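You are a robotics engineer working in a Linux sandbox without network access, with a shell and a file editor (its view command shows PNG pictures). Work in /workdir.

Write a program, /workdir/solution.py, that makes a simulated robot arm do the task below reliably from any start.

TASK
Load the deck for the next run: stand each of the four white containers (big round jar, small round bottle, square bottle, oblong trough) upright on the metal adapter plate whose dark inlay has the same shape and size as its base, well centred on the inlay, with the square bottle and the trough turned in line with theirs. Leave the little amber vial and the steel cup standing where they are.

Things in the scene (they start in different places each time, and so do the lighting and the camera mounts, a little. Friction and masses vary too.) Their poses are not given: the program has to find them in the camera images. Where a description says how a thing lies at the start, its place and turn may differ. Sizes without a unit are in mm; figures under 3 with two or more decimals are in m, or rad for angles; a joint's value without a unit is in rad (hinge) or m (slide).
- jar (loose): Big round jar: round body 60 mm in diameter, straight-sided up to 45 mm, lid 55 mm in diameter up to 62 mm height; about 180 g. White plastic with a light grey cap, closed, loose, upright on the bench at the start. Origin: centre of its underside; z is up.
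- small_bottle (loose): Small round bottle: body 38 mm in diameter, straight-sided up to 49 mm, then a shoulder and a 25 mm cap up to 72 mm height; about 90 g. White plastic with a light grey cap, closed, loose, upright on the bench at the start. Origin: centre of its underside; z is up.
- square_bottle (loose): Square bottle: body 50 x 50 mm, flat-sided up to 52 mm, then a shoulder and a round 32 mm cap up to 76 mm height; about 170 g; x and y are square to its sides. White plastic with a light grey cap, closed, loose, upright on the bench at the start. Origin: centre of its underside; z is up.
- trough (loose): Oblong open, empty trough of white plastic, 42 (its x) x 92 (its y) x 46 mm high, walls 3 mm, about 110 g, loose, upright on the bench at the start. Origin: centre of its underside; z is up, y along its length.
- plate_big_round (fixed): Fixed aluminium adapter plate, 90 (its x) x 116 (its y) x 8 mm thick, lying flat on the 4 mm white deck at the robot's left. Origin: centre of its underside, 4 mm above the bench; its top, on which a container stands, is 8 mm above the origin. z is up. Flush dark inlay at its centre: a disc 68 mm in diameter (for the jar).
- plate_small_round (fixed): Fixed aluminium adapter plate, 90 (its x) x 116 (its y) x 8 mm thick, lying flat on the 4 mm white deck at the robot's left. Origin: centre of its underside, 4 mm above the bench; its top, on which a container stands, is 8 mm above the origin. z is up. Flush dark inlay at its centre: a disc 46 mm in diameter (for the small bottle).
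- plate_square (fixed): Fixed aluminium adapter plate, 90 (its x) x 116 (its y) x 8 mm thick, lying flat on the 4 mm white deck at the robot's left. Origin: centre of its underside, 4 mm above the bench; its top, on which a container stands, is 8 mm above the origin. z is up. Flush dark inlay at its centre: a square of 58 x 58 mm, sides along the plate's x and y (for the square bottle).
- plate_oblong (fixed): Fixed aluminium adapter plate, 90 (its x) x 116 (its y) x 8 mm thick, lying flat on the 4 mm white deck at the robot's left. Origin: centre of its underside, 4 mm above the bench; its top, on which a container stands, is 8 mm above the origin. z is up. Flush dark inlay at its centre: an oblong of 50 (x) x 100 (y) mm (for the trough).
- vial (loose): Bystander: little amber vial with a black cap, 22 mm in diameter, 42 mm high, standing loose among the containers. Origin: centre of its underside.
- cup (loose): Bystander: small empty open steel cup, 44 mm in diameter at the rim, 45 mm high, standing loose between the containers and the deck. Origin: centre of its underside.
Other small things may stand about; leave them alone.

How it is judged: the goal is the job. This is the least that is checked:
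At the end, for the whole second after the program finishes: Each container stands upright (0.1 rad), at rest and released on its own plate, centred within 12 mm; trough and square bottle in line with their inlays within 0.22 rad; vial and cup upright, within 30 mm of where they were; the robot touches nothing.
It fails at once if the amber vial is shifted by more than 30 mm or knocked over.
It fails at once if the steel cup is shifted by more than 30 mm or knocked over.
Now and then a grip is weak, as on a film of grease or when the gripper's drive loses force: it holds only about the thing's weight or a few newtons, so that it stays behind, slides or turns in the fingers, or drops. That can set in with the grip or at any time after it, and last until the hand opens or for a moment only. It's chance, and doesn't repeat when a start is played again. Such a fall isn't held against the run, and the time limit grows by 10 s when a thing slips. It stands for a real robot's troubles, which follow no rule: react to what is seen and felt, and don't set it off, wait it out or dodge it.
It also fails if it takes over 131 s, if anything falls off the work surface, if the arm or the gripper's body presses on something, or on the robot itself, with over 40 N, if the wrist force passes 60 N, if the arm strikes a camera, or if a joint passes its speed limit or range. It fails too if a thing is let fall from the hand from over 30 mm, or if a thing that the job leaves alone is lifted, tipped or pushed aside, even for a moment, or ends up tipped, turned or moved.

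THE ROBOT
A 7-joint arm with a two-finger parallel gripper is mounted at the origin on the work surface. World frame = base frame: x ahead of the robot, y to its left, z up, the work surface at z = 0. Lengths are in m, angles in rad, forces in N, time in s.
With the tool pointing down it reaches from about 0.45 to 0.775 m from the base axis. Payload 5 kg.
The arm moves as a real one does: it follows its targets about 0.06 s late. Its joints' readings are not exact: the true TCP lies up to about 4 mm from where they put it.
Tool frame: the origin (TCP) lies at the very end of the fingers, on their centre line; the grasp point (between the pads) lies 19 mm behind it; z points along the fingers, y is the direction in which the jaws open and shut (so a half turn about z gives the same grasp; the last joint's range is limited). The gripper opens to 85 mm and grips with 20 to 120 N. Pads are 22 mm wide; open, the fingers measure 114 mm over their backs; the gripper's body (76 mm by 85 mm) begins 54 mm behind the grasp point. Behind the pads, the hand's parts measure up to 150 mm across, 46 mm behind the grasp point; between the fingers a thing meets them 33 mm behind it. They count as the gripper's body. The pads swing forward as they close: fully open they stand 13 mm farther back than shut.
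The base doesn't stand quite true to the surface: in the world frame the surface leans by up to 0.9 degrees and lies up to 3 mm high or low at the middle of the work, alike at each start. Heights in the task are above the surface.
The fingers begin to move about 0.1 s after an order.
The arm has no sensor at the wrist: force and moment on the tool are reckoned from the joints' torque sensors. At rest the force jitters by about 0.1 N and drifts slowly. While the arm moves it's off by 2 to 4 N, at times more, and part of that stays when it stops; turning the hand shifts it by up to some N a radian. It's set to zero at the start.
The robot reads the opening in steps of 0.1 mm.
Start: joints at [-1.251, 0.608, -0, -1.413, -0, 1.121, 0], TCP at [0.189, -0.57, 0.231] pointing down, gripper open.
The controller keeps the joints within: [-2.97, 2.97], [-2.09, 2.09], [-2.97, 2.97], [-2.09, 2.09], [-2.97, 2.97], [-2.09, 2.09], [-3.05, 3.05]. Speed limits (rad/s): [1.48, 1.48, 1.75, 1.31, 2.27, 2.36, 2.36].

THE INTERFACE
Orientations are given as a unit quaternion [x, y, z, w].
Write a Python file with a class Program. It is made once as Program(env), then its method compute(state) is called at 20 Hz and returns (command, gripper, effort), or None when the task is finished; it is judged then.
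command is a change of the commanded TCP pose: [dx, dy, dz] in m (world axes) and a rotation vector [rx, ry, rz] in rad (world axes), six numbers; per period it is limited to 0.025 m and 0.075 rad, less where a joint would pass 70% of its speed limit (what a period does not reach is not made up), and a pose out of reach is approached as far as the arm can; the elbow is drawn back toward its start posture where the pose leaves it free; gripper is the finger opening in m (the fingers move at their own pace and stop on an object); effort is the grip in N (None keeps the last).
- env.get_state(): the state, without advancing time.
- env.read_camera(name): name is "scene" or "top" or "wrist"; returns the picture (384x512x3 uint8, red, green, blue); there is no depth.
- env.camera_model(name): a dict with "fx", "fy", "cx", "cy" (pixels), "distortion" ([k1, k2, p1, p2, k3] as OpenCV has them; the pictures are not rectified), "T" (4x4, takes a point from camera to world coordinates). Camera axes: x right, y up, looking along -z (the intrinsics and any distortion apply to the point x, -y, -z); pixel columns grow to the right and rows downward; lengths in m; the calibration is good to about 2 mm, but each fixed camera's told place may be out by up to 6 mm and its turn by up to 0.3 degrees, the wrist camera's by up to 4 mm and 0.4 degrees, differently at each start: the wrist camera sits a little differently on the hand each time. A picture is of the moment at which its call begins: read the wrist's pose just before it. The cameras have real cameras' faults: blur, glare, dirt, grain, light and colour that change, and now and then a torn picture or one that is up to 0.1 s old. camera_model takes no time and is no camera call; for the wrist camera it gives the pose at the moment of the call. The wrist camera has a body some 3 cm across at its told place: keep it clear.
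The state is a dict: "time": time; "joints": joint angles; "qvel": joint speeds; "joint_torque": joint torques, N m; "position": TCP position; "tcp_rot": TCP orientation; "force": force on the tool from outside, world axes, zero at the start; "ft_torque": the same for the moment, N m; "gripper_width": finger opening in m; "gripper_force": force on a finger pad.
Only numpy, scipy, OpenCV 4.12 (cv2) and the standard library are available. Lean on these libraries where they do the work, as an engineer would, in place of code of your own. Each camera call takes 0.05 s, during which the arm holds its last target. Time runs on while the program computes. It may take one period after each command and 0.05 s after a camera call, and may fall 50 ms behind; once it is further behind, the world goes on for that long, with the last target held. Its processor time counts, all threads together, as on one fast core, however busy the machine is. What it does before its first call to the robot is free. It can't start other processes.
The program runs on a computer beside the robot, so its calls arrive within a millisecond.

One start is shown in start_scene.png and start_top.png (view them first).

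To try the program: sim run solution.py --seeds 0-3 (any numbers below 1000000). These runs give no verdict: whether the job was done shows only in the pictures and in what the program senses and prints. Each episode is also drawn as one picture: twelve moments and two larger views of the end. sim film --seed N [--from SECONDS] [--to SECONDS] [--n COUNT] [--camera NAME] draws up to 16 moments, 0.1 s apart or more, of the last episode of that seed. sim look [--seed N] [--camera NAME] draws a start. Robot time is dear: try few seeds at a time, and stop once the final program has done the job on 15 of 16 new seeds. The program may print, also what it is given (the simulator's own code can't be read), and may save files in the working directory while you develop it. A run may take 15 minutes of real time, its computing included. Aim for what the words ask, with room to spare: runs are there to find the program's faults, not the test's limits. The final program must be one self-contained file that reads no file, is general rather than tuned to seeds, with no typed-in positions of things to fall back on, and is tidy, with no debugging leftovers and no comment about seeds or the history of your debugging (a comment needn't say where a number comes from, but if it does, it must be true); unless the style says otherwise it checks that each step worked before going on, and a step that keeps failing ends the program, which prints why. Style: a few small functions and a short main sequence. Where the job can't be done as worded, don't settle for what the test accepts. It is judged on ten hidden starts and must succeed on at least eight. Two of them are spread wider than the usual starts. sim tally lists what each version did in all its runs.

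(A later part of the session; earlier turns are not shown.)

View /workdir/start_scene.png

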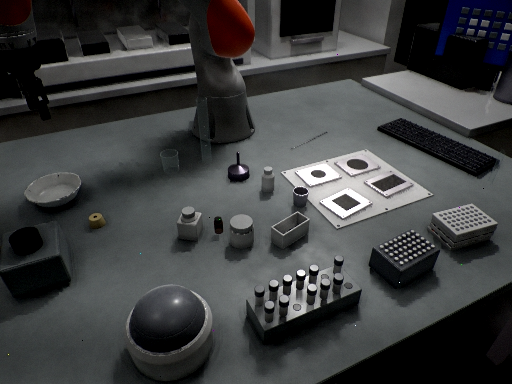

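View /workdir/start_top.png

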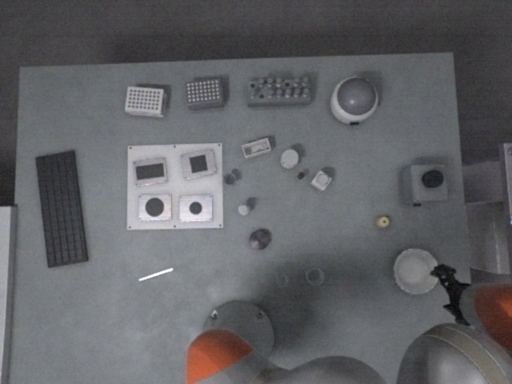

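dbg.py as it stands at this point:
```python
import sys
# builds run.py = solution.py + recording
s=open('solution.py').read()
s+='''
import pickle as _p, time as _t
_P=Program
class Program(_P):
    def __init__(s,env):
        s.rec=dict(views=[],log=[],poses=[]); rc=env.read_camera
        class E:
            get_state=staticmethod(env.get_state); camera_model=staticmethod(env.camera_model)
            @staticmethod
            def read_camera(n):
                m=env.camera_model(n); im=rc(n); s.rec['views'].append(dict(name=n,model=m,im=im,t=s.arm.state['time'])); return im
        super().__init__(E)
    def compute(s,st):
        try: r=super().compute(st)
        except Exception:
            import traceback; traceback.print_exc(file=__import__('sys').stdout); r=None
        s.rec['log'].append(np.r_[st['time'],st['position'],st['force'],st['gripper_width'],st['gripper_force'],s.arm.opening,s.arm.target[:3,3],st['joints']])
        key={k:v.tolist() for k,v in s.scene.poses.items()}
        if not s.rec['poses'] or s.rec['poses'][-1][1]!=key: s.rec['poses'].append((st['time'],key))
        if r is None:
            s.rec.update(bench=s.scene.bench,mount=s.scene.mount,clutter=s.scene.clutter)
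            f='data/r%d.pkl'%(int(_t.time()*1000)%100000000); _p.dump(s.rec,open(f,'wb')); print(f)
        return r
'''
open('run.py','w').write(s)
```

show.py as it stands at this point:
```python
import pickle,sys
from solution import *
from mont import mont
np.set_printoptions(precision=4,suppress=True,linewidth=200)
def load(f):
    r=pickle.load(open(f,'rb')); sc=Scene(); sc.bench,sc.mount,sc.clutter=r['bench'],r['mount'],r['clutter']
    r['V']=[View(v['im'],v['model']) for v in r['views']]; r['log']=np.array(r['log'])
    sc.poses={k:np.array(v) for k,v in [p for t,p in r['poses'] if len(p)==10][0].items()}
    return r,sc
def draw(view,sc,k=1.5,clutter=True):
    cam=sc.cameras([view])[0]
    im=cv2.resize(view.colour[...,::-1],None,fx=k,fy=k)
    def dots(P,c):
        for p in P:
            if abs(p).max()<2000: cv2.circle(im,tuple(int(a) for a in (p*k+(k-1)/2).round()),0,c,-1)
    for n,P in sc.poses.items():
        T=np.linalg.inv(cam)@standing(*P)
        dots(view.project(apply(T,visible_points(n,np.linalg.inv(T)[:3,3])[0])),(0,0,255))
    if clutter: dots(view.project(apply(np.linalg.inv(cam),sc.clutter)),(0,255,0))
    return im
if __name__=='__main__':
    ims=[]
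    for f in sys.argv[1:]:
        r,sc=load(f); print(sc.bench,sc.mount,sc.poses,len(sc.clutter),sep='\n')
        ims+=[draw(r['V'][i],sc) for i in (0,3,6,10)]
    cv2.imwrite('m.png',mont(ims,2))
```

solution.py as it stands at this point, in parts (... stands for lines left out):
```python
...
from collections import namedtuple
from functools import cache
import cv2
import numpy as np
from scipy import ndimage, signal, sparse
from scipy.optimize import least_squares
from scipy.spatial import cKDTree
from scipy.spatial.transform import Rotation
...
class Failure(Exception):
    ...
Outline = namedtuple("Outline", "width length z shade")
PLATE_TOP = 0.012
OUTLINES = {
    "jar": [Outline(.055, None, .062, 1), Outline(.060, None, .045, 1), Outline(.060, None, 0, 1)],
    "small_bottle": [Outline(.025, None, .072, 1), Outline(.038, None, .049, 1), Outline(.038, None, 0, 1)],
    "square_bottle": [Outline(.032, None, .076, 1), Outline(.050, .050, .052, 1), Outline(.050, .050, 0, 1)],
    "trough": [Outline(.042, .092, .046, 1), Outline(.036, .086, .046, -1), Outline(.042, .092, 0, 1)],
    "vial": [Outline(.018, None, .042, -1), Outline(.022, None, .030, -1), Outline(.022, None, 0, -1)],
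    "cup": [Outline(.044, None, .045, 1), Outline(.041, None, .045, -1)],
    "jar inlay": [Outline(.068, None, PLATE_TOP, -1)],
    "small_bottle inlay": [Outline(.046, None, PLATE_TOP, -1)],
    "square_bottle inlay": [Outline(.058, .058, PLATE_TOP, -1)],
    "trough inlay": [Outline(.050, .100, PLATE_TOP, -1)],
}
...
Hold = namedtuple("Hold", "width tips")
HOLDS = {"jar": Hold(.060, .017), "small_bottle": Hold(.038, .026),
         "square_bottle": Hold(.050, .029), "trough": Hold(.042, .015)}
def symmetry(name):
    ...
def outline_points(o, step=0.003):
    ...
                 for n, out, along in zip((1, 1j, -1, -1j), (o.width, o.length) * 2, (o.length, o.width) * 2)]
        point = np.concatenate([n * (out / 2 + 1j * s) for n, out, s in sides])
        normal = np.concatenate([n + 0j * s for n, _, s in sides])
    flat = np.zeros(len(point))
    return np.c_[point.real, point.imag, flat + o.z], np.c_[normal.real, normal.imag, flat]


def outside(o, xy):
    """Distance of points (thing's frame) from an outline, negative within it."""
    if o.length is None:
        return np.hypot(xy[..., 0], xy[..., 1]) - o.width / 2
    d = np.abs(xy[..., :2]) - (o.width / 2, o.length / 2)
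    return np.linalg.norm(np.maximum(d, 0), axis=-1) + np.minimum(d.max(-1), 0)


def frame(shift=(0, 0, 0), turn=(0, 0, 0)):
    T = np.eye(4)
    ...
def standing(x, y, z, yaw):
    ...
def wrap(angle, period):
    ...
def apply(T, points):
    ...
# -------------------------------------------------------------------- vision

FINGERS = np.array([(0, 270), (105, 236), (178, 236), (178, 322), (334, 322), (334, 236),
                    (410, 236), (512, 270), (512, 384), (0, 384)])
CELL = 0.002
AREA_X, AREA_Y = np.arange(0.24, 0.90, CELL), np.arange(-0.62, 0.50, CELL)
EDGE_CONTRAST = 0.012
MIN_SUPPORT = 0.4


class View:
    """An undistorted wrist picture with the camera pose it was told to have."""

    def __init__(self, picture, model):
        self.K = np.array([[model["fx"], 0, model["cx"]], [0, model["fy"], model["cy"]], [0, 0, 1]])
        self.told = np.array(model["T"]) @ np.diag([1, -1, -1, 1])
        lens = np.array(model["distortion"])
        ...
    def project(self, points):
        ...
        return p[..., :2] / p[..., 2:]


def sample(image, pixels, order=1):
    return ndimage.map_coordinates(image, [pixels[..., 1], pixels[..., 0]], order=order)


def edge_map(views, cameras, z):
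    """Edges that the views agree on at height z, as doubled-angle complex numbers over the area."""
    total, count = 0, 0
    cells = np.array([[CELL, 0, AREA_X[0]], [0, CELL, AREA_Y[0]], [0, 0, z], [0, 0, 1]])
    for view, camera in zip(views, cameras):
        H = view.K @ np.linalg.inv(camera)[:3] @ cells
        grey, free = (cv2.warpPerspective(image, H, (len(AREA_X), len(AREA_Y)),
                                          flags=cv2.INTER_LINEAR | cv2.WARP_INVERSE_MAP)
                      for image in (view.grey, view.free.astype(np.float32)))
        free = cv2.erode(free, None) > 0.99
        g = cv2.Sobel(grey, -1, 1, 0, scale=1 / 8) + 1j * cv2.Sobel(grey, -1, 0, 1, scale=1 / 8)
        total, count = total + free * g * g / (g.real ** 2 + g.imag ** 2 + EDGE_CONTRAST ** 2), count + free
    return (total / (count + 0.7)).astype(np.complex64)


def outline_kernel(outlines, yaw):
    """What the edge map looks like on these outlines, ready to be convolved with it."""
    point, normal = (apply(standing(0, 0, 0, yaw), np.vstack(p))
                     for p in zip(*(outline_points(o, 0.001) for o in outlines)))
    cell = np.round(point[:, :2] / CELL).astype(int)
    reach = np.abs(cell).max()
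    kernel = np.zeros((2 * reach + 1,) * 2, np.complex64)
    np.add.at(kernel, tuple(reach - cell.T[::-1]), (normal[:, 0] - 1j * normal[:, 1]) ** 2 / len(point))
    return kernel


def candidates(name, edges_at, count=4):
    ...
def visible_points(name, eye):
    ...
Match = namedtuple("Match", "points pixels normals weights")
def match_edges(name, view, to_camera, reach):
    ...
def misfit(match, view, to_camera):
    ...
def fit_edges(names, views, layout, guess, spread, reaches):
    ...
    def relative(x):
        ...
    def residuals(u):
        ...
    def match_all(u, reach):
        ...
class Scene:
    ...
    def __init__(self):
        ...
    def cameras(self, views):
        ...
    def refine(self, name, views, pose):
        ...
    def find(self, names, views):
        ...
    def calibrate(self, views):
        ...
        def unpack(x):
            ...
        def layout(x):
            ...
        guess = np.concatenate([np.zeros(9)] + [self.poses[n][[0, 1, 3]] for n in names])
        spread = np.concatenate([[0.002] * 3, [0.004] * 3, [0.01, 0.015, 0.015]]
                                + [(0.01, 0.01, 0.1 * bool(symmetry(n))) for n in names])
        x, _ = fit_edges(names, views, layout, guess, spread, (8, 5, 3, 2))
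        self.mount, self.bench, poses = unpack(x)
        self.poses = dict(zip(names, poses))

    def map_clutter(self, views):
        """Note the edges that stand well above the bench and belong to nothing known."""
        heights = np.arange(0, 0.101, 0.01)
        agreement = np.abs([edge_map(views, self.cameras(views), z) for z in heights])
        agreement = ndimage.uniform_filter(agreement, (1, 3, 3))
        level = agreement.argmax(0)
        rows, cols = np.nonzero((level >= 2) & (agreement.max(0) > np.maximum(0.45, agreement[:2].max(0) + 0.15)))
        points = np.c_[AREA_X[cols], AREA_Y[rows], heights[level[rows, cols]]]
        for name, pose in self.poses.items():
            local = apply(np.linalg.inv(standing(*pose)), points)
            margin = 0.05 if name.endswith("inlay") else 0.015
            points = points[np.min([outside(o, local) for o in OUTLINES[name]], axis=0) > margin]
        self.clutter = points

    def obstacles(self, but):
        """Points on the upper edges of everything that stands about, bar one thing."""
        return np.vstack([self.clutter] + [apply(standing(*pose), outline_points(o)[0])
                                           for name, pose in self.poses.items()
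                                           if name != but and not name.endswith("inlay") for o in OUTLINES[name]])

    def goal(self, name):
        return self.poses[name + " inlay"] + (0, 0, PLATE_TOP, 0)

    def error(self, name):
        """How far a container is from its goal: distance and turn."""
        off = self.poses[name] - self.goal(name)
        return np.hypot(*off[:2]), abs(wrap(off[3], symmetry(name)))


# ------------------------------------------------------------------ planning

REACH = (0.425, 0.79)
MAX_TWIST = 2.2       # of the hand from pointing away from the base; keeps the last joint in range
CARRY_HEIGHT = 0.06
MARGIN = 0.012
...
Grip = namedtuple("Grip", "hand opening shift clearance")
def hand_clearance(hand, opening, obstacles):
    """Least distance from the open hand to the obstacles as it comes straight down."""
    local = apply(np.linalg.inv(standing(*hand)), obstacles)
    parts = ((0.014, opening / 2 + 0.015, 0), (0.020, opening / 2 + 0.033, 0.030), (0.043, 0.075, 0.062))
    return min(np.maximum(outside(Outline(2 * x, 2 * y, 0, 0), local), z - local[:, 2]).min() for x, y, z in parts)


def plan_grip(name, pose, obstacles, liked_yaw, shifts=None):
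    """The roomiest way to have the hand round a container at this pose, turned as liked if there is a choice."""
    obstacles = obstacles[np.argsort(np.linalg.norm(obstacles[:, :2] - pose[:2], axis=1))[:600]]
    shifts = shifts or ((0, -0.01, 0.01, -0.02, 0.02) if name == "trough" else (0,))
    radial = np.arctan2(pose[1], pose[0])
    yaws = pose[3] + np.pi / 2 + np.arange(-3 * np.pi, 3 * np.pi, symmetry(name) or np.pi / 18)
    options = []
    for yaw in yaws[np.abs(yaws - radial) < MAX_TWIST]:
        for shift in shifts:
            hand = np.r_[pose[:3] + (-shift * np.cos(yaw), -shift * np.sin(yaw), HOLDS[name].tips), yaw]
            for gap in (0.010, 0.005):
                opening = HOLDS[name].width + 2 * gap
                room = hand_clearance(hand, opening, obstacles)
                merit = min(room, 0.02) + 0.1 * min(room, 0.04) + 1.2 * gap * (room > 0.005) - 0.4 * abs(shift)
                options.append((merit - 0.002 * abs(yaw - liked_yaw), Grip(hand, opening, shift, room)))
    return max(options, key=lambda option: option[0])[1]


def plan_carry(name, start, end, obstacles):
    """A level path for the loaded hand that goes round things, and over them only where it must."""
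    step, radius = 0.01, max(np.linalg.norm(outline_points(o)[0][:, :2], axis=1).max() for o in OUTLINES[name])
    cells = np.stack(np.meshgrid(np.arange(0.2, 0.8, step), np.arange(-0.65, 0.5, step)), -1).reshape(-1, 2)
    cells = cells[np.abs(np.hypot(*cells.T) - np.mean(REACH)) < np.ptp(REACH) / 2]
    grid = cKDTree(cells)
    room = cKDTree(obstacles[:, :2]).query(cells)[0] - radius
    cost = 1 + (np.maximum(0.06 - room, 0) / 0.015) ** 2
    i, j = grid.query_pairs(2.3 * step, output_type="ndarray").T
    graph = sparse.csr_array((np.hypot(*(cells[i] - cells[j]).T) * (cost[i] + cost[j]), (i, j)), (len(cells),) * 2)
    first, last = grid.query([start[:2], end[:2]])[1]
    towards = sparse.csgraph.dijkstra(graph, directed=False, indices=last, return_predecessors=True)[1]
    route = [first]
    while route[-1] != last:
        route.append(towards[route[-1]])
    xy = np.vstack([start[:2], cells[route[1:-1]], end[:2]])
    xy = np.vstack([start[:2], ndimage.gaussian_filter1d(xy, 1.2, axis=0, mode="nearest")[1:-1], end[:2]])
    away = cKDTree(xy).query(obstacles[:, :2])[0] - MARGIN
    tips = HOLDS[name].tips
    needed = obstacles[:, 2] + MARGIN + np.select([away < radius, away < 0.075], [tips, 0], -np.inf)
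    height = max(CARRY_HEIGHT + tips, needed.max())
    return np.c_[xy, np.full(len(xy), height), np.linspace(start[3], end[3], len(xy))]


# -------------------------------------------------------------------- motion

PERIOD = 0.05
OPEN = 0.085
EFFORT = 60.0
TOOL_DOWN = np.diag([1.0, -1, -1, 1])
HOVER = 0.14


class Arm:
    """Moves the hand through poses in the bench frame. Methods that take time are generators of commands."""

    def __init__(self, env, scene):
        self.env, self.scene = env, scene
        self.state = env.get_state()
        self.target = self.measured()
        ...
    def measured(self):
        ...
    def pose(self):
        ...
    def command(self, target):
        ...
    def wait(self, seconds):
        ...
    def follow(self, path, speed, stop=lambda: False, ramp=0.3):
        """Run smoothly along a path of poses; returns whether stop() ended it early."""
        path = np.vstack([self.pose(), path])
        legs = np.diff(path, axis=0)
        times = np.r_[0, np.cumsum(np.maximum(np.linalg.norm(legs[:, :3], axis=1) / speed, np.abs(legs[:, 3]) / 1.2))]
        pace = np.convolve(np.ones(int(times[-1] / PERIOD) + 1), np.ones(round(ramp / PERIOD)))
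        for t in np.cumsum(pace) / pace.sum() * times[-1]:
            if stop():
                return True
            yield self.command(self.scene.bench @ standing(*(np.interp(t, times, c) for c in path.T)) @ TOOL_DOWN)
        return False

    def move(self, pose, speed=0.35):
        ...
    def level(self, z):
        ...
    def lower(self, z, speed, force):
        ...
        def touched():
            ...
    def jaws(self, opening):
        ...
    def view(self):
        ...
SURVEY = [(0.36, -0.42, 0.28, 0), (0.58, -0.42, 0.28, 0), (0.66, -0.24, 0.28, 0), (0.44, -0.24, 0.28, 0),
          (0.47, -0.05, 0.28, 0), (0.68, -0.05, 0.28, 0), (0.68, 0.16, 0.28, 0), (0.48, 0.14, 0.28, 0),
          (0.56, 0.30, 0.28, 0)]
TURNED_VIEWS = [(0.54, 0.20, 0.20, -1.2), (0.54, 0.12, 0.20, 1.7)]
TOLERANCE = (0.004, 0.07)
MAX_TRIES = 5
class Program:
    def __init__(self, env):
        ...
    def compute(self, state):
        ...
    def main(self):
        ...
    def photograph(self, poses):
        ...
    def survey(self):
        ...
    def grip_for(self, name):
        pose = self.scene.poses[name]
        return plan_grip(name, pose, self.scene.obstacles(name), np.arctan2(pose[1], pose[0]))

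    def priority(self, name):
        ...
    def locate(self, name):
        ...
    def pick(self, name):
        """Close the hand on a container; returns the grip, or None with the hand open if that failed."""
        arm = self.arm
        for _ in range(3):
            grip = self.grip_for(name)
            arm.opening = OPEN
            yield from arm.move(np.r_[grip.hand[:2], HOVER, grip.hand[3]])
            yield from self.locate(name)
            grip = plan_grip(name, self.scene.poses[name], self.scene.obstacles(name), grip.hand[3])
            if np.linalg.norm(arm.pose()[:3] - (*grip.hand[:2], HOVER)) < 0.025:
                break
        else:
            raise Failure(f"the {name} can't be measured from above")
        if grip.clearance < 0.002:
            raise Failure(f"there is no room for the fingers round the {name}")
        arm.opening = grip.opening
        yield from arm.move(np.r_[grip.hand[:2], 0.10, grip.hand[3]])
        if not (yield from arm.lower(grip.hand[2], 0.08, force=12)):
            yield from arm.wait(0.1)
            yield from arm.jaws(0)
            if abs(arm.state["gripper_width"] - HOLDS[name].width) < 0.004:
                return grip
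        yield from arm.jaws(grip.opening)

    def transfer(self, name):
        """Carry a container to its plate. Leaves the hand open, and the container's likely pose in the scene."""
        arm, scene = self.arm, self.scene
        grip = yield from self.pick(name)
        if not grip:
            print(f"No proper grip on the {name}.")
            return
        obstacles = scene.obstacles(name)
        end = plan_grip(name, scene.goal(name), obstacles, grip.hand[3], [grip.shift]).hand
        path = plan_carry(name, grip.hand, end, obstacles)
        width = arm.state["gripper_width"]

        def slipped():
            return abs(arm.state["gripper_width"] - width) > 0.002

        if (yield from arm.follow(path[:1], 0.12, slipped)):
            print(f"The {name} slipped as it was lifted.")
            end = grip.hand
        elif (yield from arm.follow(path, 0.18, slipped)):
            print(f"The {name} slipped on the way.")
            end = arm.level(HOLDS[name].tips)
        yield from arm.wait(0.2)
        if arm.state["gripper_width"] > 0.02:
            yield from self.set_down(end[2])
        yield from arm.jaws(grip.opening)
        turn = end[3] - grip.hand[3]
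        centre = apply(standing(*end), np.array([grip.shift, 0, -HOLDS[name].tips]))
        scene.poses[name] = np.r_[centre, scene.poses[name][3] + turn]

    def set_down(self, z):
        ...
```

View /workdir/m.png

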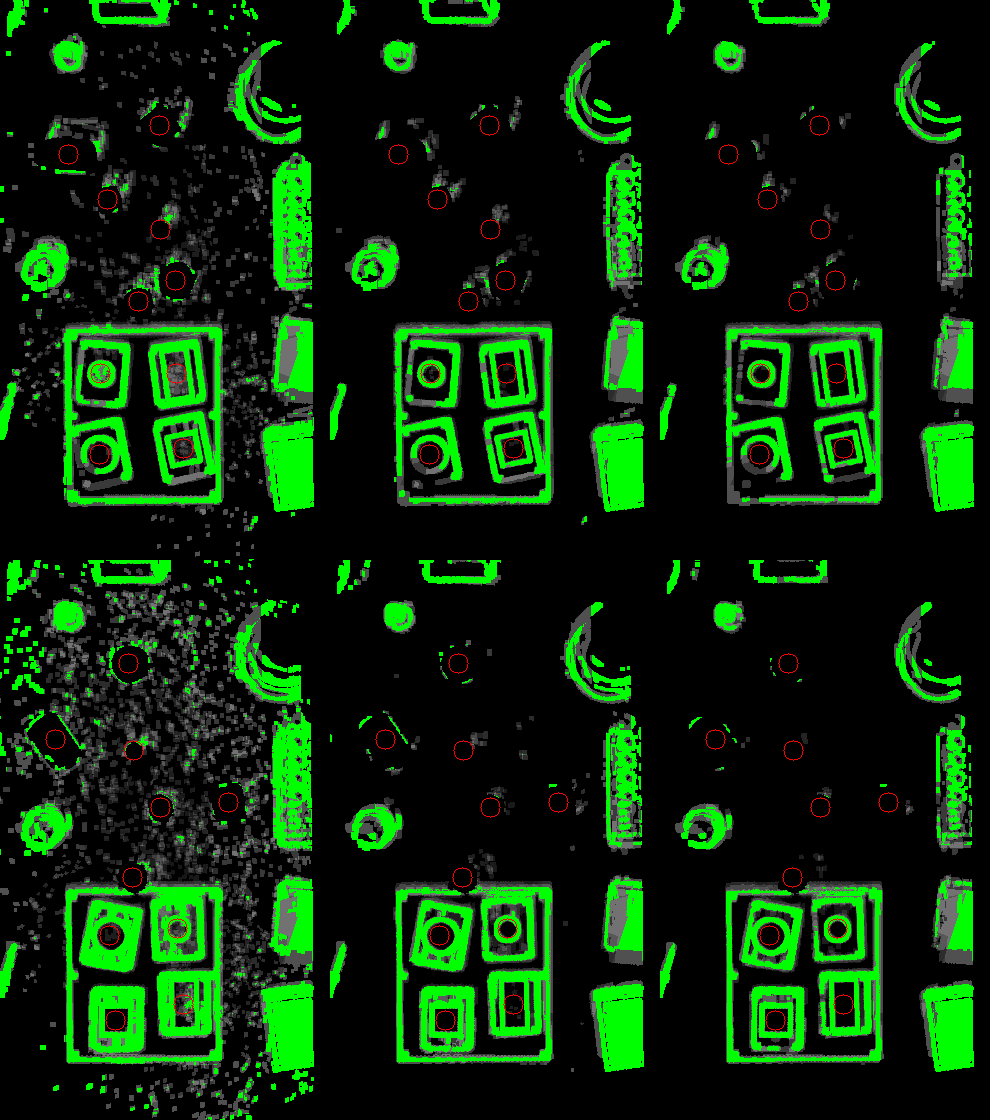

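```bash
cd /workdir; python3 - <<'E'
s=open('solution.py').read()
def rep(a,b,new):
    global s
    i=s.index(a); j=s.index(b,i); s=s[:i]+new+s[j:]
def sub(a,b):
    global s
    assert a in s,a
    s=s.replace(a,b)
rep('def edge_map','def outline_kernel','''def flatten(image, view, camera, z):
    """A picture redrawn on the cells of the area, as if all it shows lay at height z."""
    cells = np.array([[CELL, 0, AREA_X[0]], [0, CELL, AREA_Y[0]], [0, 0, z], [0, 0, 1]])
    return cv2.warpPerspective(image.astype(np.float32), view.K @ np.linalg.inv(camera)[:3] @ cells,
                               (len(AREA_X), len(AREA_Y)), flags=cv2.INTER_LINEAR | cv2.WARP_INVERSE_MAP)


def edge_map(views, cameras, z):
    """Edges that the views agree on at height z, as complex numbers of doubled angle."""
    total, count = 0, 0
    for view, camera in zip(views, cameras):
        grey = flatten(view.grey, view, camera, z)
        free = cv2.erode(flatten(view.free, view, camera, z), None) > 0.99
        g = cv2.Sobel(grey, -1, 1, 0, scale=1 / 8) + 1j * cv2.Sobel(grey, -1, 0, 1, scale=1 / 8)
        total, count = total + free * g * g / (g.real ** 2 + g.imag ** 2 + EDGE_CONTRAST ** 2), count + free
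    return (total / (count + 0.7)).astype(np.complex64)


''')
rep('    def map_clutter','    def goal','''    def map_clutter(self, views):
        """Note where sharp edges (those of shadows are soft) belong to no known thing, nor to the deck."""
        votes, count = 0, 0
        known = [apply(standing(*pose), rim(name)) for name, pose in self.poses.items()]
        for view, camera in zip(views, self.cameras(views)):
            free = view.free.astype(np.uint8)
            for points in known:
                pixels = view.project(apply(np.linalg.inv(camera), np.vstack([points, points * (1, 1, 0)])))
                cv2.fillPoly(free, [cv2.convexHull(pixels.round().astype(np.int32))], 0)
            free = cv2.erode(free, np.ones((7, 7)))
            sharpness = np.hypot(*view.slope) - 1.3 * np.hypot(*(cv2.GaussianBlur(s, (0, 0), 2) for s in view.slope))
            edges = cv2.dilate(free * (sharpness > 0.015), np.ones((7, 7)))
            votes, count = votes + flatten(edges * free, view, camera, 0.015), count + flatten(free, view, camera, 0.015)
        taken = ndimage.binary_opening(votes / (count + 0.5) > 0.6, np.ones((5, 5)))
        rows, cols = np.nonzero(taken & ~ndimage.binary_erosion(taken))
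        xy = np.c_[AREA_X[cols], AREA_Y[rows]]
        inlays = np.array([self.goal(name)[:2] for name in HOLDS])
        xy = xy[((xy < inlays.min(0) - DECK_BORDER) | (xy > inlays.max(0) + DECK_BORDER)).any(1)]
        self.clutter = np.c_[xy, np.full(len(xy), CLUTTER_HEIGHT)]

    def neighbours(self, name):
        """Outline points of all the known things that stand about, bar this one."""
        return np.vstack([apply(standing(*pose), rim(other)) for other, pose in self.poses.items()
                          if other != name and not other.endswith("inlay")])

''')
sub('''def outside(o''','''def rim(name):
    return np.vstack([outline_points(o)[0] for o in OUTLINES[name]])


def outside(o''')
sub("MIN_SUPPORT = 0.4\n","MIN_SUPPORT = 0.4\nDECK_BORDER = 0.12      # the deck ends within this of the inlays' centres\nCLUTTER_HEIGHT = 0.07   # assumed, as it isn't measured\n")
sub("z - local[:, 2]).min() for x, y, z in parts)","z - local[:, 2]).min(initial=1)\n               for x, y, z in parts)")
sub("def plan_grip(name, pose, obstacles, liked_yaw","def plan_grip(scene, name, pose, liked_yaw")
sub("    obstacles = obstacles[np.argsort(np.linalg.norm(obstacles[:, :2] - pose[:2], axis=1))[:600]]\n",
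"    things, clutter = (p[np.hypot(*(p[:, :2] - pose[:2]).T) < 0.14] for p in (scene.neighbours(name), scene.clutter))\n")
rep("                room = hand_clearance","    return max(options",'''                room, leeway = (hand_clearance(hand, opening, points) for points in (things, clutter))
                merit = (min(room, 0.006) + min(room, 0.015) + 0.1 * min(room, 0.04) + 0.5 * min(leeway, 0.02)
                         + 1.2 * gap - 0.4 * abs(shift) - 0.002 * abs(yaw - liked_yaw))
                options.append((merit, Grip(hand, opening, shift, room)))
''')
sub("def plan_carry(name, start, end, obstacles):","def plan_carry(scene, name, start, end):")
sub("    step, radius = 0.01, max(np.linalg.norm(outline_points(o)[0][:, :2], axis=1).max() for o in OUTLINES[name])\n",
"    obstacles = np.vstack([scene.neighbours(name), scene.clutter])\n    step, radius = 0.01, np.hypot(*rim(name)[:, :2].T).max()\n")
sub("plan_grip(name, pose, self.scene.obstacles(name), ","plan_grip(self.scene, name, pose, ")
sub("plan_grip(name, self.scene.poses[name], self.scene.obstacles(name), ","plan_grip(self.scene, name, self.scene.poses[name], ")
sub("        obstacles = scene.obstacles(name)\n","")
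sub("plan_grip(name, scene.goal(name), obstacles, ","plan_grip(scene, name, scene.goal(name), ")
sub("plan_carry(name, grip.hand, end, obstacles)","plan_carry(scene, name, grip.hand, end)")
rep("        times = np.r_","        pace",'''        durations = (np.linalg.norm(legs[:, :3], axis=1) / speed, np.abs(legs[:, 3]) / TURN_SPEED,
                     np.abs(np.diff(np.hypot(*path.T[:2]))) / STRETCH_SPEED)
        times = np.r_[0, np.cumsum(np.max(durations, axis=0))]
''')
sub("HOVER = 0.14\n","HOVER = 0.14\nTURN_SPEED = 1.2\nSTRETCH_SPEED = 0.17    # towards or away from the base, where the elbow's speed is the limit\n")
rep("SURVEY = ","TOLERANCE",'''SURVEY = [(0.56, -0.44, 0.28, 0), (0.66, -0.25, 0.28, 0), (0.68, -0.05, 0.28, 0), (0.68, 0.16, 0.28, 0),
          (0.56, 0.30, 0.28, 0), (0.48, 0.14, 0.28, 0), (0.47, -0.05, 0.28, 0), (0.44, -0.23, 0.28, 0),
          (0.38, -0.40, 0.28, 0)][::-1]
TURNED_VIEWS = [(0.54, 0.20, 0.20, -1.2), (0.54, 0.12, 0.20, 1.7)]
''')
rep("SURVEY = ","TOLERANCE",'''# Hand poses from which the camera covers the arm's reach, and turned ones that show up its offset.
SURVEY = [(0.38, -0.40, 0.28, 0), (0.44, -0.23, 0.28, 0), (0.47, -0.05, 0.28, 0), (0.48, 0.14, 0.28, 0),
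          (0.56, 0.30, 0.28, 0), (0.68, 0.16, 0.28, 0), (0.68, -0.05, 0.28, 0), (0.66, -0.25, 0.28, 0),
          (0.56, -0.44, 0.28, 0)]
TURNED_VIEWS = [(0.58, -0.22, 0.22, -1.3), (0.56, 0.06, 0.22, 1.4)]
''')
open('solution.py','w').write(s)
E
python3 dbg.py; sim run run.py --seeds 0-1
```

```text
seed 0: ran (69.53 s, 2.23 s of it while the program computed)
  peaks (forces smoothed over 0.04 s; joint_speed as a share of its limit): {'wrist_N': 53.89, 'joint_speed': 0.58}
  printed:
    29 s: jar is 0.7 mm from its goal
    43 s: square_bottle is 0.7 mm from its goal
    56 s: trough is 1.2 mm from its goal
    68 s: small_bottle is 1.4 mm from its goal
    All four containers stand on their inlays.
    data/r16534974.pkl
seed 1: ran (69.55 s, 2.25 s of it while the program computed)
  peaks (forces smoothed over 0.04 s; joint_speed as a share of its limit): {'wrist_N': 43.13, 'joint_speed': 0.58}
  printed:
    29 s: square_bottle is 0.3 mm from its goal
    44 s: trough is 0.4 mm from its goal
    58 s: jar is 1.0 mm from its goal
    68 s: small_bottle is 1.5 mm from its goal
    All four containers stand on their inlays.
    data/r16533549.pkl
seed 0 drawn, picture: /workdir/pics/film_9_0.png
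seed 1 drawn, picture: /workdir/pics/film_9_1.png
2 run
```

View /workdir/pics/film_9_0.png

```bash
cd /workdir; cat > lg.py <<'E'
from show import *
r=pickle.load(open(sys.argv[1],'rb')); L=np.array(r['log']); B=np.linalg.inv(r['bench'])
for l in L[(L[:,0]>=float(sys.argv[2]))&(L[:,0]<=float(sys.argv[3]))][::int(sys.argv[4]) if len(sys.argv)>4 else 1]:
    print('%.2f'%l[0],(apply(B,l[1:4])*1000).round(1),'cmd z %.1f'%(apply(B,l[10:13])[2]*1000),'F',l[4:7].round(1),'w %.1f gf %.1f o %.0f'%(l[7]*1000,l[8],l[9]*1000))
E
python3 lg.py data/r16534974.pkl 20 29.5
```

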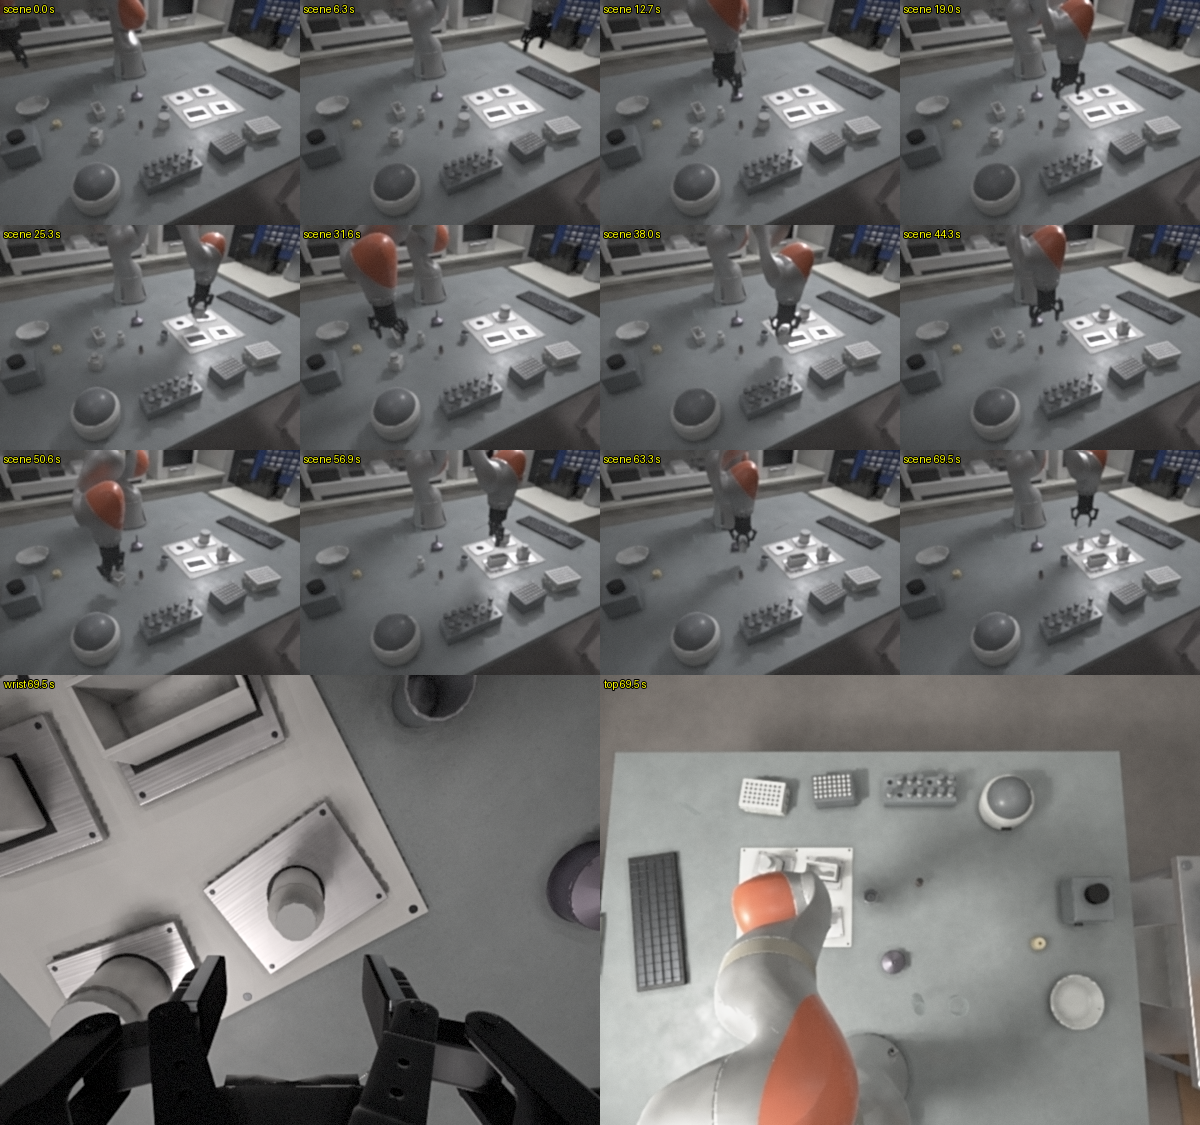

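```text
20.02 [591.6 -59.1 140. ] cmd z 137.8 F [-8.  -1.4 -0.9] w 85.0 gf 0.0 o 80
20.18 [591.7 -59.1 139.6] cmd z 133.3 F [-7.6 -1.6  0.8] w 85.0 gf 0.0 o 80
20.23 [591.8 -59.  137.5] cmd z 126.7 F [-8.2 -2.1  0.7] w 85.0 gf 0.0 o 80
20.27 [591.7 -59.  133.3] cmd z 120.0 F [-7.6 -3.   0.5] w 80.6 gf 0.0 o 80
20.32 [591.5 -59.  127. ] cmd z 113.3 F [-7.4 -2.5  0.1] w 80.0 gf 0.0 o 80
20.38 [591.2 -58.9 120.3] cmd z 106.7 F [-7.8 -3.6 -0.5] w 80.0 gf 0.0 o 80
20.43 [591.  -58.9 113.6] cmd z 102.2 F [-6.5 -2.8 -1. ] w 80.0 gf 0.0 o 80
20.48 [590.8 -58.8 107.4] cmd z 100.0 F [-6.2 -2.3 -1.9] w 80.0 gf 0.0 o 80
20.52 [590.5 -58.7 102.7] cmd z 100.0 F [-6.7 -2.9 -2.3] w 80.0 gf 0.0 o 80
20.57 [590.4 -58.7 100.3] cmd z 100.0 F [-7.  -2.3 -2.2] w 80.0 gf 0.0 o 80
20.62 [590.4 -58.6  99.8] cmd z 100.0 F [-6.8 -2.  -0.9] w 80.0 gf 0.0 o 80
20.68 [590.5 -58.7  99.9] cmd z 100.0 F [-6.7 -2.2 -0.6] w 80.0 gf 0.0 o 80
20.73 [590.6 -58.7  99.9] cmd z 100.0 F [-6.7 -1.9 -0.6] w 80.0 gf 0.0 o 80
20.77 [590.6 -58.7 100. ] cmd z 98.7 F [-6.8 -2.1 -0.5] w 80.0 gf 0.0 o 80
20.82 [590.7 -58.7  99.7] cmd z 96.2 F [-6.8 -2.3  0.6] w 80.0 gf 0.0 o 80
20.88 [590.7 -58.7  98.6] cmd z 92.3 F [-7.  -2.3  0.6] w 80.0 gf 0.0 o 80
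20.93 [590.8 -58.7  96.1] cmd z 88.5 F [-8.  -2.  -0.6] w 80.0 gf 0.0 o 80
20.98 [590.7 -58.7  92.5] cmd z 84.7 F [-7.5 -1.8 -0.2] w 80.0 gf 0.0 o 80
21.02 [590.7 -58.7  88.7] cmd z 80.8 F [-7.7 -1.7 -0. ] w 80.0 gf 0.0 o 80
21.07 [590.7 -58.7  84.8] cmd z 77.0 F [-7.6 -2.3  0.1] w 80.0 gf 0.0 o 80
21.12 [590.6 -58.7  80.9] cmd z 73.2 F [-8.  -2.2 -0.2] w 80.0 gf 0.0 o 80
21.18 [590.6 -58.7  77.1] cmd z 69.3 F [-8.3 -2.1  0.4] w 80.0 gf 0.0 o 80
21.23 [590.6 -58.7  73.3] cmd z 65.5 F [-7.6 -2.   1.1] w 80.0 gf 0.0 o 80
21.27 [590.6 -58.7  69.5] cmd z 61.7 F [-7.7 -1.7  0.1] w 80.0 gf 0.0 o 80
21.32 [590.6 -58.7  65.6] cmd z 57.8 F [-8.5 -1.4  0.1] w 80.0 gf 0.0 o 80
21.38 [590.6 -58.7  61.8] cmd z 54.0 F [-7.8 -1.9  0.8] w 80.0 gf 0.0 o 80
21.43 [590.7 -58.7  58. ] cmd z 50.2 F [-6.8 -1.1 -0.5] w 80.0 gf 0.0 o 80
21.48 [590.6 -58.7  54.1] cmd z 46.3 F [-8.  -1.5 -0.6] w 80.0 gf 0.0 o 80
21.52 [590.6 -58.7  50.3] cmd z 42.5 F [-7.8 -1.2 -1. ] w 80.0 gf 0.0 o 80
21.57 [590.6 -58.7  46.4] cmd z 38.7 F [-7.1 -2.  -1.3] w 80.0 gf 0.0 o 80
21.62 [590.6 -58.7  42.6] cmd z 34.8 F [-7.4 -2.7 -1.2] w 80.0 gf 0.0 o 80
21.68 [590.6 -58.7  38.8] cmd z 31.0 F [-7.4 -1.9 -1.5] w 80.0 gf 0.0 o 80
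21.73 [590.7 -58.7  35. ] cmd z 27.2 F [-7.7 -2.2 -0.7] w 80.0 gf 0.0 o 80
21.77 [590.6 -58.7  31.1] cmd z 23.3 F [-6.9 -1.3 -0.5] w 80.0 gf 0.0 o 80
21.82 [590.6 -58.7  27.3] cmd z 19.5 F [-7.1 -1.7 -0. ] w 80.0 gf 0.0 o 80
21.88 [590.6 -58.7  23.4] cmd z 16.9 F [-7.9 -2.8  0.2] w 80.0 gf 0.0 o 80
21.93 [590.6 -58.7  19.8] cmd z 15.7 F [-7.6 -2.2  0. ] w 80.0 gf 0.0 o 80
21.98 [590.5 -58.7  17.2] cmd z 15.7 F [-8.6 -2.  -1. ] w 80.0 gf 0.0 o 80
22.02 [590.5 -58.7  15.8] cmd z 15.7 F [-8.2 -2.  -1.1] w 80.0 gf 0.0 o 80
22.07 [590.5 -58.7  15.6] cmd z 15.7 F [-8.3 -1.9 -0.2] w 80.0 gf 0.0 o 0
22.12 [590.6 -58.7  15.6] cmd z 15.7 F [-8.2 -2.  -0.1] w 80.0 gf 0.0 o 0
22.18 [590.6 -58.7  15.6] cmd z 15.7 F [-8.3 -2.   0.1] w 80.0 gf 0.0 o 0
22.23 [590.6 -58.7  15.6] cmd z 15.7 F [-8.2 -1.9 -0.3] w 74.4 gf 0.0 o 0
22.27 [590.6 -58.7  15.6] cmd z 15.7 F [-8.3 -2.  -0.2] w 67.5 gf 0.0 o 0
22.32 [590.6 -58.7  15.6] cmd z 15.7 F [-7.5 -0.3  0.3] w 60.3 gf 0.1 o 0
22.38 [590.9 -58.8  16. ] cmd z 15.7 F [-9.  -1.4 10.2] w 58.4 gf 61.9 o 0
22.43 [590.9 -58.7  16. ] cmd z 15.7 F [-9.7 -1.2 13.1] w 58.4 gf 61.9 o 0
22.48 [590.9 -58.7  16. ] cmd z 16.6 F [-9.6 -1.2 13. ] w 58.4 gf 61.9 o 0
22.52 [590.9 -58.7  16.2] cmd z 18.4 F [-6.9 -1.8  0.7] w 58.2 gf 63.8 o 0
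22.57 [590.6 -58.7  16.8] cmd z 21.2 F [-8.3 -1.9 -2.9] w 58.2 gf 64.3 o 0
22.62 [590.5 -58.7  18.4] cmd z 24.9 F [-8.2 -2.1 -3.6] w 58.2 gf 64.3 o 0
22.68 [590.5 -58.7  21.1] cmd z 29.6 F [-8.1 -2.7 -4. ] w 58.2 gf 64.3 o 0
22.73 [590.4 -58.7  24.8] cmd z 35.2 F [-7.6 -2.7 -4.6] w 58.2 gf 64.3 o 0
22.77 [590.5 -58.7  29.5] cmd z 40.7 F [-7.1 -2.1 -3.7] w 58.2 gf 64.3 o 0
22.82 [590.5 -58.7  34.8] cmd z 46.3 F [-7.4 -0.8 -2.8] w 58.2 gf 64.3 o 0
22.88 [590.6 -58.7  40.4] cmd z 51.9 F [-7.7 -0.8 -2.5] w 58.2 gf 64.3 o 0
22.93 [590.6 -58.7  46. ] cmd z 57.5 F [-7.7 -2.6 -2.7] w 58.2 gf 64.3 o 0
22.98 [590.6 -58.7  51.6] cmd z 63.1 F [-7.5 -3.3 -2.2] w 58.2 gf 64.3 o 0
23.02 [590.6 -58.7  57.2] cmd z 67.7 F [-8.  -3.5 -2.4] w 58.2 gf 64.3 o 0
23.07 [590.6 -58.7  62.6] cmd z 71.4 F [-7.5 -4.  -1.6] w 58.2 gf 64.3 o 0
23.12 [590.7 -58.7  67.4] cmd z 74.2 F [-7.9 -2.9 -1.3] w 58.2 gf 64.3 o 0
23.18 [590.7 -58.7  71.1] cmd z 76.1 F [-8.2 -2.1 -3. ] w 58.2 gf 64.3 o 0
23.23 [590.7 -58.7  73.9] cmd z 77.0 F [-8.8 -1.4 -1.6] w 58.2 gf 64.3 o 0
23.27 [590.7 -58.7  75.8] cmd z 77.0 F [-8.6 -1.7 -2.3] w 58.2 gf 64.3 o 0
23.32 [590.9 -58.7  76.8] cmd z 77.0 F [-9.2 -1.7 -2.2] w 58.2 gf 64.3 o 0
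23.38 [592.3 -58.6  77. ] cmd z 77.0 F [-9.7 -1.8 -2.6] w 58.2 gf 64.3 o 0
23.43 [595.  -58.5  77. ] cmd z 77.0 F [-9.5 -2.  -2.5] w 58.2 gf 64.3 o 0
23.48 [599.1 -58.1  77. ] cmd z 77.0 F [-9.3 -2.8 -2.3] w 58.2 gf 64.3 o 0
23.52 [604.5 -56.6  77. ] cmd z 77.0 F [-8.8 -4.1 -2.3] w 58.2 gf 64.3 o 0
23.57 [610.6 -53.   76.9] cmd z 77.0 F [-7.4 -6.4 -2.7] w 58.2 gf 64.3 o 0
23.62 [616.5 -46.9  77. ] cmd z 77.0 F [-7.1 -4.7 -3.1] w 58.2 gf 64.3 o 0
23.68 [621.  -39.2  76.9] cmd z 77.0 F [-8.4 -3.6 -1.8] w 58.2 gf 64.3 o 0
23.73 [624.4 -31.   76.9] cmd z 77.0 F [-6.3 -3.8 -2.2] w 58.2 gf 64.3 o 0
23.77 [626.3 -22.3  76.9] cmd z 77.0 F [-7.5 -2.9 -2.3] w 58.2 gf 64.3 o 0
23.82 [627.1 -13.3  76.9] cmd z 77.0 F [-5.4 -2.4 -2.5] w 58.2 gf 64.3 o 0
23.88 [626.3  -4.5  76.8] cmd z 77.0 F [-7.5 -2.9 -2.1] w 58.2 gf 64.4 o 0
23.93 [624.6   4.2  76.9] cmd z 77.0 F [-6.2 -2.1 -2.7] w 58.2 gf 64.4 o 0
23.98 [621.9  12.7  76.9] cmd z 77.0 F [-8.1 -2.7 -3.4] w 58.2 gf 64.4 o 0
24.02 [618.6  21.   76.9] cmd z 77.0 F [-6.2 -2.2 -3.1] w 58.2 gf 64.4 o 0
24.07 [615.   29.2  76.9] cmd z 77.0 F [-6.8 -2.9 -4.2] w 58.2 gf 64.4 o 0
24.12 [611.2  37.3  76.9] cmd z 77.0 F [-7.  -2.4 -2.4] w 58.2 gf 64.4 o 0
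24.18 [607.2  45.3  76.9] cmd z 77.0 F [-7.3 -3.1 -1.8] w 58.2 gf 64.3 o 0
24.23 [603.2  53.2  76.9] cmd z 77.0 F [-6.  -3.3 -1.8] w 58.2 gf 64.3 o 0
24.27 [599.2  61.2  76.9] cmd z 77.0 F [-6.8 -3.  -2.5] w 58.2 gf 64.3 o 0
24.32 [595.1  69.1  76.9] cmd z 77.0 F [-7.6 -3.7 -0.9] w 58.2 gf 64.3 o 0
24.38 [590.9  77.   76.9] cmd z 77.0 F [-6.7 -3.  -1.2] w 58.2 gf 64.3 o 0
24.43 [586.4  84.8  76.9] cmd z 77.0 F [-7.8 -3.1 -1.4] w 58.2 gf 64.3 o 0
24.48 [581.8  92.3  76.9] cmd z 77.0 F [-8.1 -2.1 -2.6] w 58.2 gf 64.3 o 0
24.52 [576.7  99.7  76.9] cmd z 77.0 F [-8.  -1.5 -2.3] w 58.2 gf 64.3 o 0
24.57 [571.4 106.9  76.9] cmd z 77.0 F [-6.1 -1.2 -2.1] w 58.2 gf 64.3 o 0
24.62 [565.6 113.6  76.9] cmd z 77.0 F [-6.9 -2.3 -2.2] w 58.2 gf 64.3 o 0
24.68 [559.5 120.3  76.9] cmd z 77.0 F [-8.6 -1.8 -2.1] w 58.2 gf 64.3 o 0
24.73 [553.3 126.6  76.9] cmd z 77.0 F [-9.2 -2.4 -1.8] w 58.2 gf 64.3 o 0
24.77 [547.1 132.9  76.9] cmd z 77.0 F [-7.7 -1.6 -2.4] w 58.2 gf 64.3 o 0
24.82 [540.8 139.2  76.9] cmd z 77.0 F [-7.2 -2.8 -3.2] w 58.2 gf 64.3 o 0
24.88 [534.4 145.5  76.9] cmd z 77.0 F [-8.5 -2.5 -2.5] w 58.2 gf 64.3 o 0
24.93 [528.1 151.8  77. ] cmd z 77.0 F [-7.5 -2.2 -2.4] w 58.2 gf 64.3 o 0
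24.98 [521.8 158.2  76.9] cmd z 77.0 F [-7.1 -3.1 -2.7] w 58.2 gf 64.3 o 0
25.02 [515.6 164.5  76.9] cmd z 77.0 F [-7.  -3.4 -3. ] w 58.2 gf 64.3 o 0
25.07 [509.3 171.   76.9] cmd z 77.0 F [-7.9 -2.2 -3.2] w 58.2 gf 64.3 o 0
25.12 [503.4 177.5  77. ] cmd z 77.0 F [-7.3 -3.  -3. ] w 58.2 gf 64.3 o 0
25.18 [497.7 184.4  76.9] cmd z 77.0 F [-8.2 -3.1 -3.1] w 58.2 gf 64.3 o 0
25.23 [492.3 191.5  77. ] cmd z 77.0 F [-8.5 -3.3 -2.7] w 58.2 gf 64.3 o 0
25.27 [487.4 198.9  76.9] cmd z 77.0 F [-7.8 -3.1 -2. ] w 58.2 gf 64.3 o 0
25.32 [482.7 206.6  77. ] cmd z 77.0 F [-8.4 -1.6 -2.1] w 58.2 gf 64.3 o 0
25.38 [478.4 214.4  77. ] cmd z 77.0 F [-6.7 -3.5 -2. ] w 58.2 gf 64.3 o 0
25.43 [474.2 222.2  76.9] cmd z 77.0 F [-7.1 -2.6 -2.4] w 58.2 gf 64.3 o 0
25.48 [470.  230.1  76.9] cmd z 77.0 F [-8.1 -2.9 -1.9] w 58.2 gf 64.3 o 0
25.52 [465.9 238.   76.9] cmd z 77.0 F [-8.3 -2.3 -1.6] w 58.2 gf 64.3 o 0
25.57 [461.8 246.   76.9] cmd z 77.0 F [-6.8 -3.2 -3. ] w 58.2 gf 64.3 o 0
25.62 [457.7 253.9  76.9] cmd z 77.0 F [-7.6 -2.7 -1.7] w 58.2 gf 64.3 o 0
25.68 [453.6 261.8  76.9] cmd z 77.0 F [-7.3 -2.6 -1.9] w 58.2 gf 64.3 o 0
25.73 [449.5 269.5  76.9] cmd z 77.0 F [-8.7 -1.6 -1.2] w 58.2 gf 64.3 o 0
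25.77 [445.9 276.1  77. ] cmd z 77.0 F [-8.7 -1.4 -1.3] w 58.2 gf 64.3 o 0
25.82 [442.9 281.4  76.9] cmd z 77.0 F [-8.5 -1.5 -2.1] w 58.2 gf 64.3 o 0
25.88 [440.7 285.3  76.9] cmd z 77.0 F [-8.9 -1.4 -2.2] w 58.2 gf 64.3 o 0
25.93 [439.1 288.   76.9] cmd z 77.0 F [-8.3 -1.6 -1.9] w 58.2 gf 64.3 o 0
25.98 [438.4 289.4  76.9] cmd z 77.0 F [-8.1 -2.  -1.3] w 58.2 gf 64.3 o 0
26.02 [438.3 289.6  76.9] cmd z 77.0 F [-7.5 -2.7 -1.2] w 58.2 gf 64.3 o 0
26.07 [438.3 289.5  76.9] cmd z 77.0 F [-7.1 -3.  -1.2] w 58.2 gf 64.3 o 0
26.12 [438.4 289.4  76.9] cmd z 75.7 F [-7.2 -3.  -1.2] w 58.2 gf 64.3 o 0
26.18 [438.5 289.5  76.7] cmd z 73.2 F [-7.4 -2.9 -0.3] w 58.2 gf 64.3 o 0
26.23 [438.5 289.6  75.5] cmd z 69.3 F [-7.7 -2.9 -0.3] w 58.2 gf 64.3 o 0
26.27 [438.5 289.5  73. ] cmd z 65.5 F [-7.9 -2.5 -1. ] w 58.2 gf 64.3 o 0
26.32 [438.5 289.5  69.5] cmd z 61.7 F [-8.5 -2.9 -2. ] w 58.2 gf 64.3 o 0
26.38 [438.4 289.5  65.6] cmd z 57.8 F [-8.  -3.1 -1.9] w 58.2 gf 64.3 o 0
26.43 [438.4 289.5  61.8] cmd z 55.3 F [-8.5 -3.6 -1.6] w 58.2 gf 64.3 o 0
26.48 [438.4 289.5  58.1] cmd z 54.0 F [-8.3 -3.4 -2.9] w 58.2 gf 64.3 o 0
26.52 [438.3 289.4  55.5] cmd z 53.7 F [-8.2 -2.5 -3. ] w 58.2 gf 64.4 o 0
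26.57 [438.3 289.4  54.1] cmd z 53.0 F [-8.2 -2.8 -2.7] w 58.2 gf 64.4 o 0
26.62 [438.3 289.4  53.5] cmd z 52.1 F [-8.4 -3.3 -2.4] w 58.2 gf 64.3 o 0
26.68 [438.4 289.5  52.9] cmd z 51.1 F [-8.5 -2.9 -2.1] w 58.2 gf 64.3 o 0
26.73 [438.4 289.5  52. ] cmd z 50.1 F [-8.4 -3.2 -2.2] w 58.2 gf 64.3 o 0
26.77 [438.4 289.5  51.1] cmd z 49.2 F [-8.  -3.3 -2.3] w 58.2 gf 64.3 o 0
26.82 [438.4 289.4  50.1] cmd z 48.2 F [-8.  -3.7 -2.1] w 58.2 gf 64.3 o 0
26.88 [438.4 289.5  49.2] cmd z 47.2 F [-8.2 -3.7 -2.2] w 58.2 gf 64.3 o 0
26.93 [438.4 289.5  48.2] cmd z 46.3 F [-8.3 -3.2 -2.3] w 58.2 gf 64.3 o 0
26.98 [438.4 289.5  47.2] cmd z 45.3 F [-8.3 -3.  -2.4] w 58.2 gf 64.3 o 0
27.02 [438.4 289.5  46.2] cmd z 44.3 F [-7.8 -2.7 -2.2] w 58.2 gf 64.4 o 0
27.07 [438.4 289.5  45.3] cmd z 43.4 F [-7.5 -2.7 -2.5] w 58.2 gf 64.4 o 0
27.12 [438.4 289.5  44.3] cmd z 42.4 F [-7.4 -2.8 -2.9] w 58.2 gf 64.3 o 0
27.18 [438.4 289.5  43.4] cmd z 41.4 F [-7.3 -2.3 -2.4] w 58.2 gf 64.3 o 0
27.23 [438.4 289.5  42.4] cmd z 40.5 F [-7.5 -2.  -2.5] w 58.2 gf 64.3 o 0
27.27 [438.4 289.5  41.4] cmd z 39.5 F [-6.9 -2.2 -2.7] w 58.2 gf 64.3 o 0
27.32 [438.4 289.4  40.4] cmd z 38.5 F [-6.7 -2.1 -2.9] w 58.2 gf 64.3 o 0
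27.38 [438.4 289.5  39.5] cmd z 37.6 F [-6.9 -2.6 -2.7] w 58.2 gf 64.3 o 0
27.43 [438.4 289.4  38.5] cmd z 36.6 F [-6.7 -2.2 -2.2] w 58.2 gf 64.3 o 0
27.48 [438.4 289.5  37.5] cmd z 35.6 F [-7.4 -2.  -1.9] w 58.2 gf 64.3 o 0
27.52 [438.4 289.5  36.6] cmd z 34.7 F [-7.3 -2.  -1.8] w 58.2 gf 64.4 o 0
27.57 [438.4 289.5  35.6] cmd z 33.7 F [-7.6 -1.9 -1.6] w 58.2 gf 64.3 o 0
27.62 [438.4 289.5  34.7] cmd z 32.7 F [-7.8 -1.9 -2.1] w 58.2 gf 64.3 o 0
27.68 [438.4 289.5  33.7] cmd z 31.8 F [-7.8 -1.9 -2.2] w 58.2 gf 64.3 o 0
27.73 [438.4 289.5  32.7] cmd z 30.8 F [-8.  -2.2 -2.3] w 58.2 gf 64.3 o 0
27.77 [438.4 289.5  31.8] cmd z 29.8 F [-8.2 -2.5 -2.3] w 58.2 gf 64.4 o 0
27.82 [438.4 289.5  30.8] cmd z 28.9 F [-8.4 -2.4 -2.4] w 58.2 gf 64.3 o 0
27.88 [438.4 289.5  29.8] cmd z 27.9 F [-8.5 -2.1 -1. ] w 58.2 gf 64.5 o 0
27.93 [438.6 289.6  29.3] cmd z 29.3 F [-17.4  -7.4  55.7] w 58.2 gf 70.2 o 0
27.98 [438.9 289.8  29.4] cmd z 29.3 F [-16.2  -6.8  45.4] w 58.2 gf 69.1 o 80
28.02 [438.9 289.9  29.7] cmd z 29.3 F [-9.3 -2.5  9.1] w 58.2 gf 65.3 o 80
28.07 [438.9 289.8  29.7] cmd z 29.3 F [-8.9 -2.4 10.8] w 58.2 gf 65.4 o 80
28.12 [438.7 289.7  29.5] cmd z 29.3 F [-8.9 -2.  -0.2] w 64.1 gf 0.0 o 80
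28.18 [438.6 289.6  29.3] cmd z 29.3 F [-8.8 -2.  -0.3] w 71.1 gf 0.0 o 80
28.23 [438.6 289.6  29.3] cmd z 29.3 F [-8.7 -2.  -0.3] w 77.8 gf 0.0 o 80
28.27 [438.6 289.6  29.3] cmd z 29.3 F [-8.7 -2.  -0.3] w 80.0 gf 0.0 o 80
28.32 [438.6 289.6  29.3] cmd z 29.3 F [-8.6 -2.1 -0.2] w 80.0 gf 0.0 o 80
28.38 [438.6 289.6  29.3] cmd z 31.9 F [-8.6 -2.  -0.2] w 80.0 gf 0.0 o 80
28.43 [438.5 289.5  29.8] cmd z 37.2 F [-8.7 -2.  -1.7] w 80.0 gf 0.0 o 80
28.48 [438.4 289.5  32.2] cmd z 45.1 F [-8.2 -2.6 -2.8] w 80.0 gf 0.0 o 80
28.52 [438.3 289.5  37.3] cmd z 55.7 F [-8. -3. -3.] w 80.0 gf 0.0 o 80
28.57 [438.3 289.5  45.1] cmd z 68.8 F [-6.9 -3.  -3.7] w 80.0 gf 0.0 o 80
28.62 [438.4 289.5  55.6] cmd z 84.7 F [-6.9 -2.  -3.4] w 80.0 gf 0.0 o 80
28.68 [438.4 289.5  68.6] cmd z 100.5 F [-7.7 -1.5 -3.2] w 80.0 gf 0.0 o 80
28.73 [438.5 289.5  83.9] cmd z 113.6 F [-7.6 -1.9 -1.3] w 80.0 gf 0.0 o 80
28.77 [438.6 289.7  99.3] cmd z 124.2 F [-8.1 -1.4  0.5] w 80.0 gf 0.0 o 80
28.82 [438.8 289.8 112.7] cmd z 132.1 F [-8.9 -2.   0.4] w 80.0 gf 0.0 o 80
28.88 [438.9 289.8 123.5] cmd z 137.4 F [-8.6 -2.5  1.7] w 80.0 gf 0.0 o 80
28.93 [438.8 289.8 131.5] cmd z 140.0 F [-7.4 -2.7  1.8] w 80.0 gf 0.0 o 80
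28.98 [438.9 289.8 136.9] cmd z 140.0 F [-7.7 -2.5  1.4] w 80.0 gf 0.0 o 80
29.02 [438.8 289.8 139.6] cmd z 140.0 F [-7.6 -2.2  1.4] w 80.0 gf 0.0 o 80
29.07 [438.8 289.7 140.2] cmd z 140.0 F [-7.5 -2.7 -0.6] w 80.0 gf 0.0 o 80
29.12 [438.6 289.7 140.1] cmd z 140.0 F [-7.8 -2.8 -0.8] w 80.0 gf 0.0 o 80
29.18 [438.6 289.7 140.1] cmd z 140.0 F [-7.8 -2.9 -0.9] w 80.0 gf 0.0 o 80
29.23 [438.6 289.6 140. ] cmd z 140.0 F [-7.9 -3.  -1.1] w 80.0 gf 0.0 o 85
29.38 [438.9 289.3 140. ] cmd z 140.0 F [-9.3 -1.4 -1.4] w 80.0 gf 0.0 o 85
29.43 [440.8 287.4 140. ] cmd z 140.0 F [-9.7 -0.9 -1.3] w 80.0 gf 0.0 o 85
29.48 [444.8 283.5 140. ] cmd z 140.0 F [-8.9 -0.7 -1.1] w 84.5 gf 0.0 o 85
```

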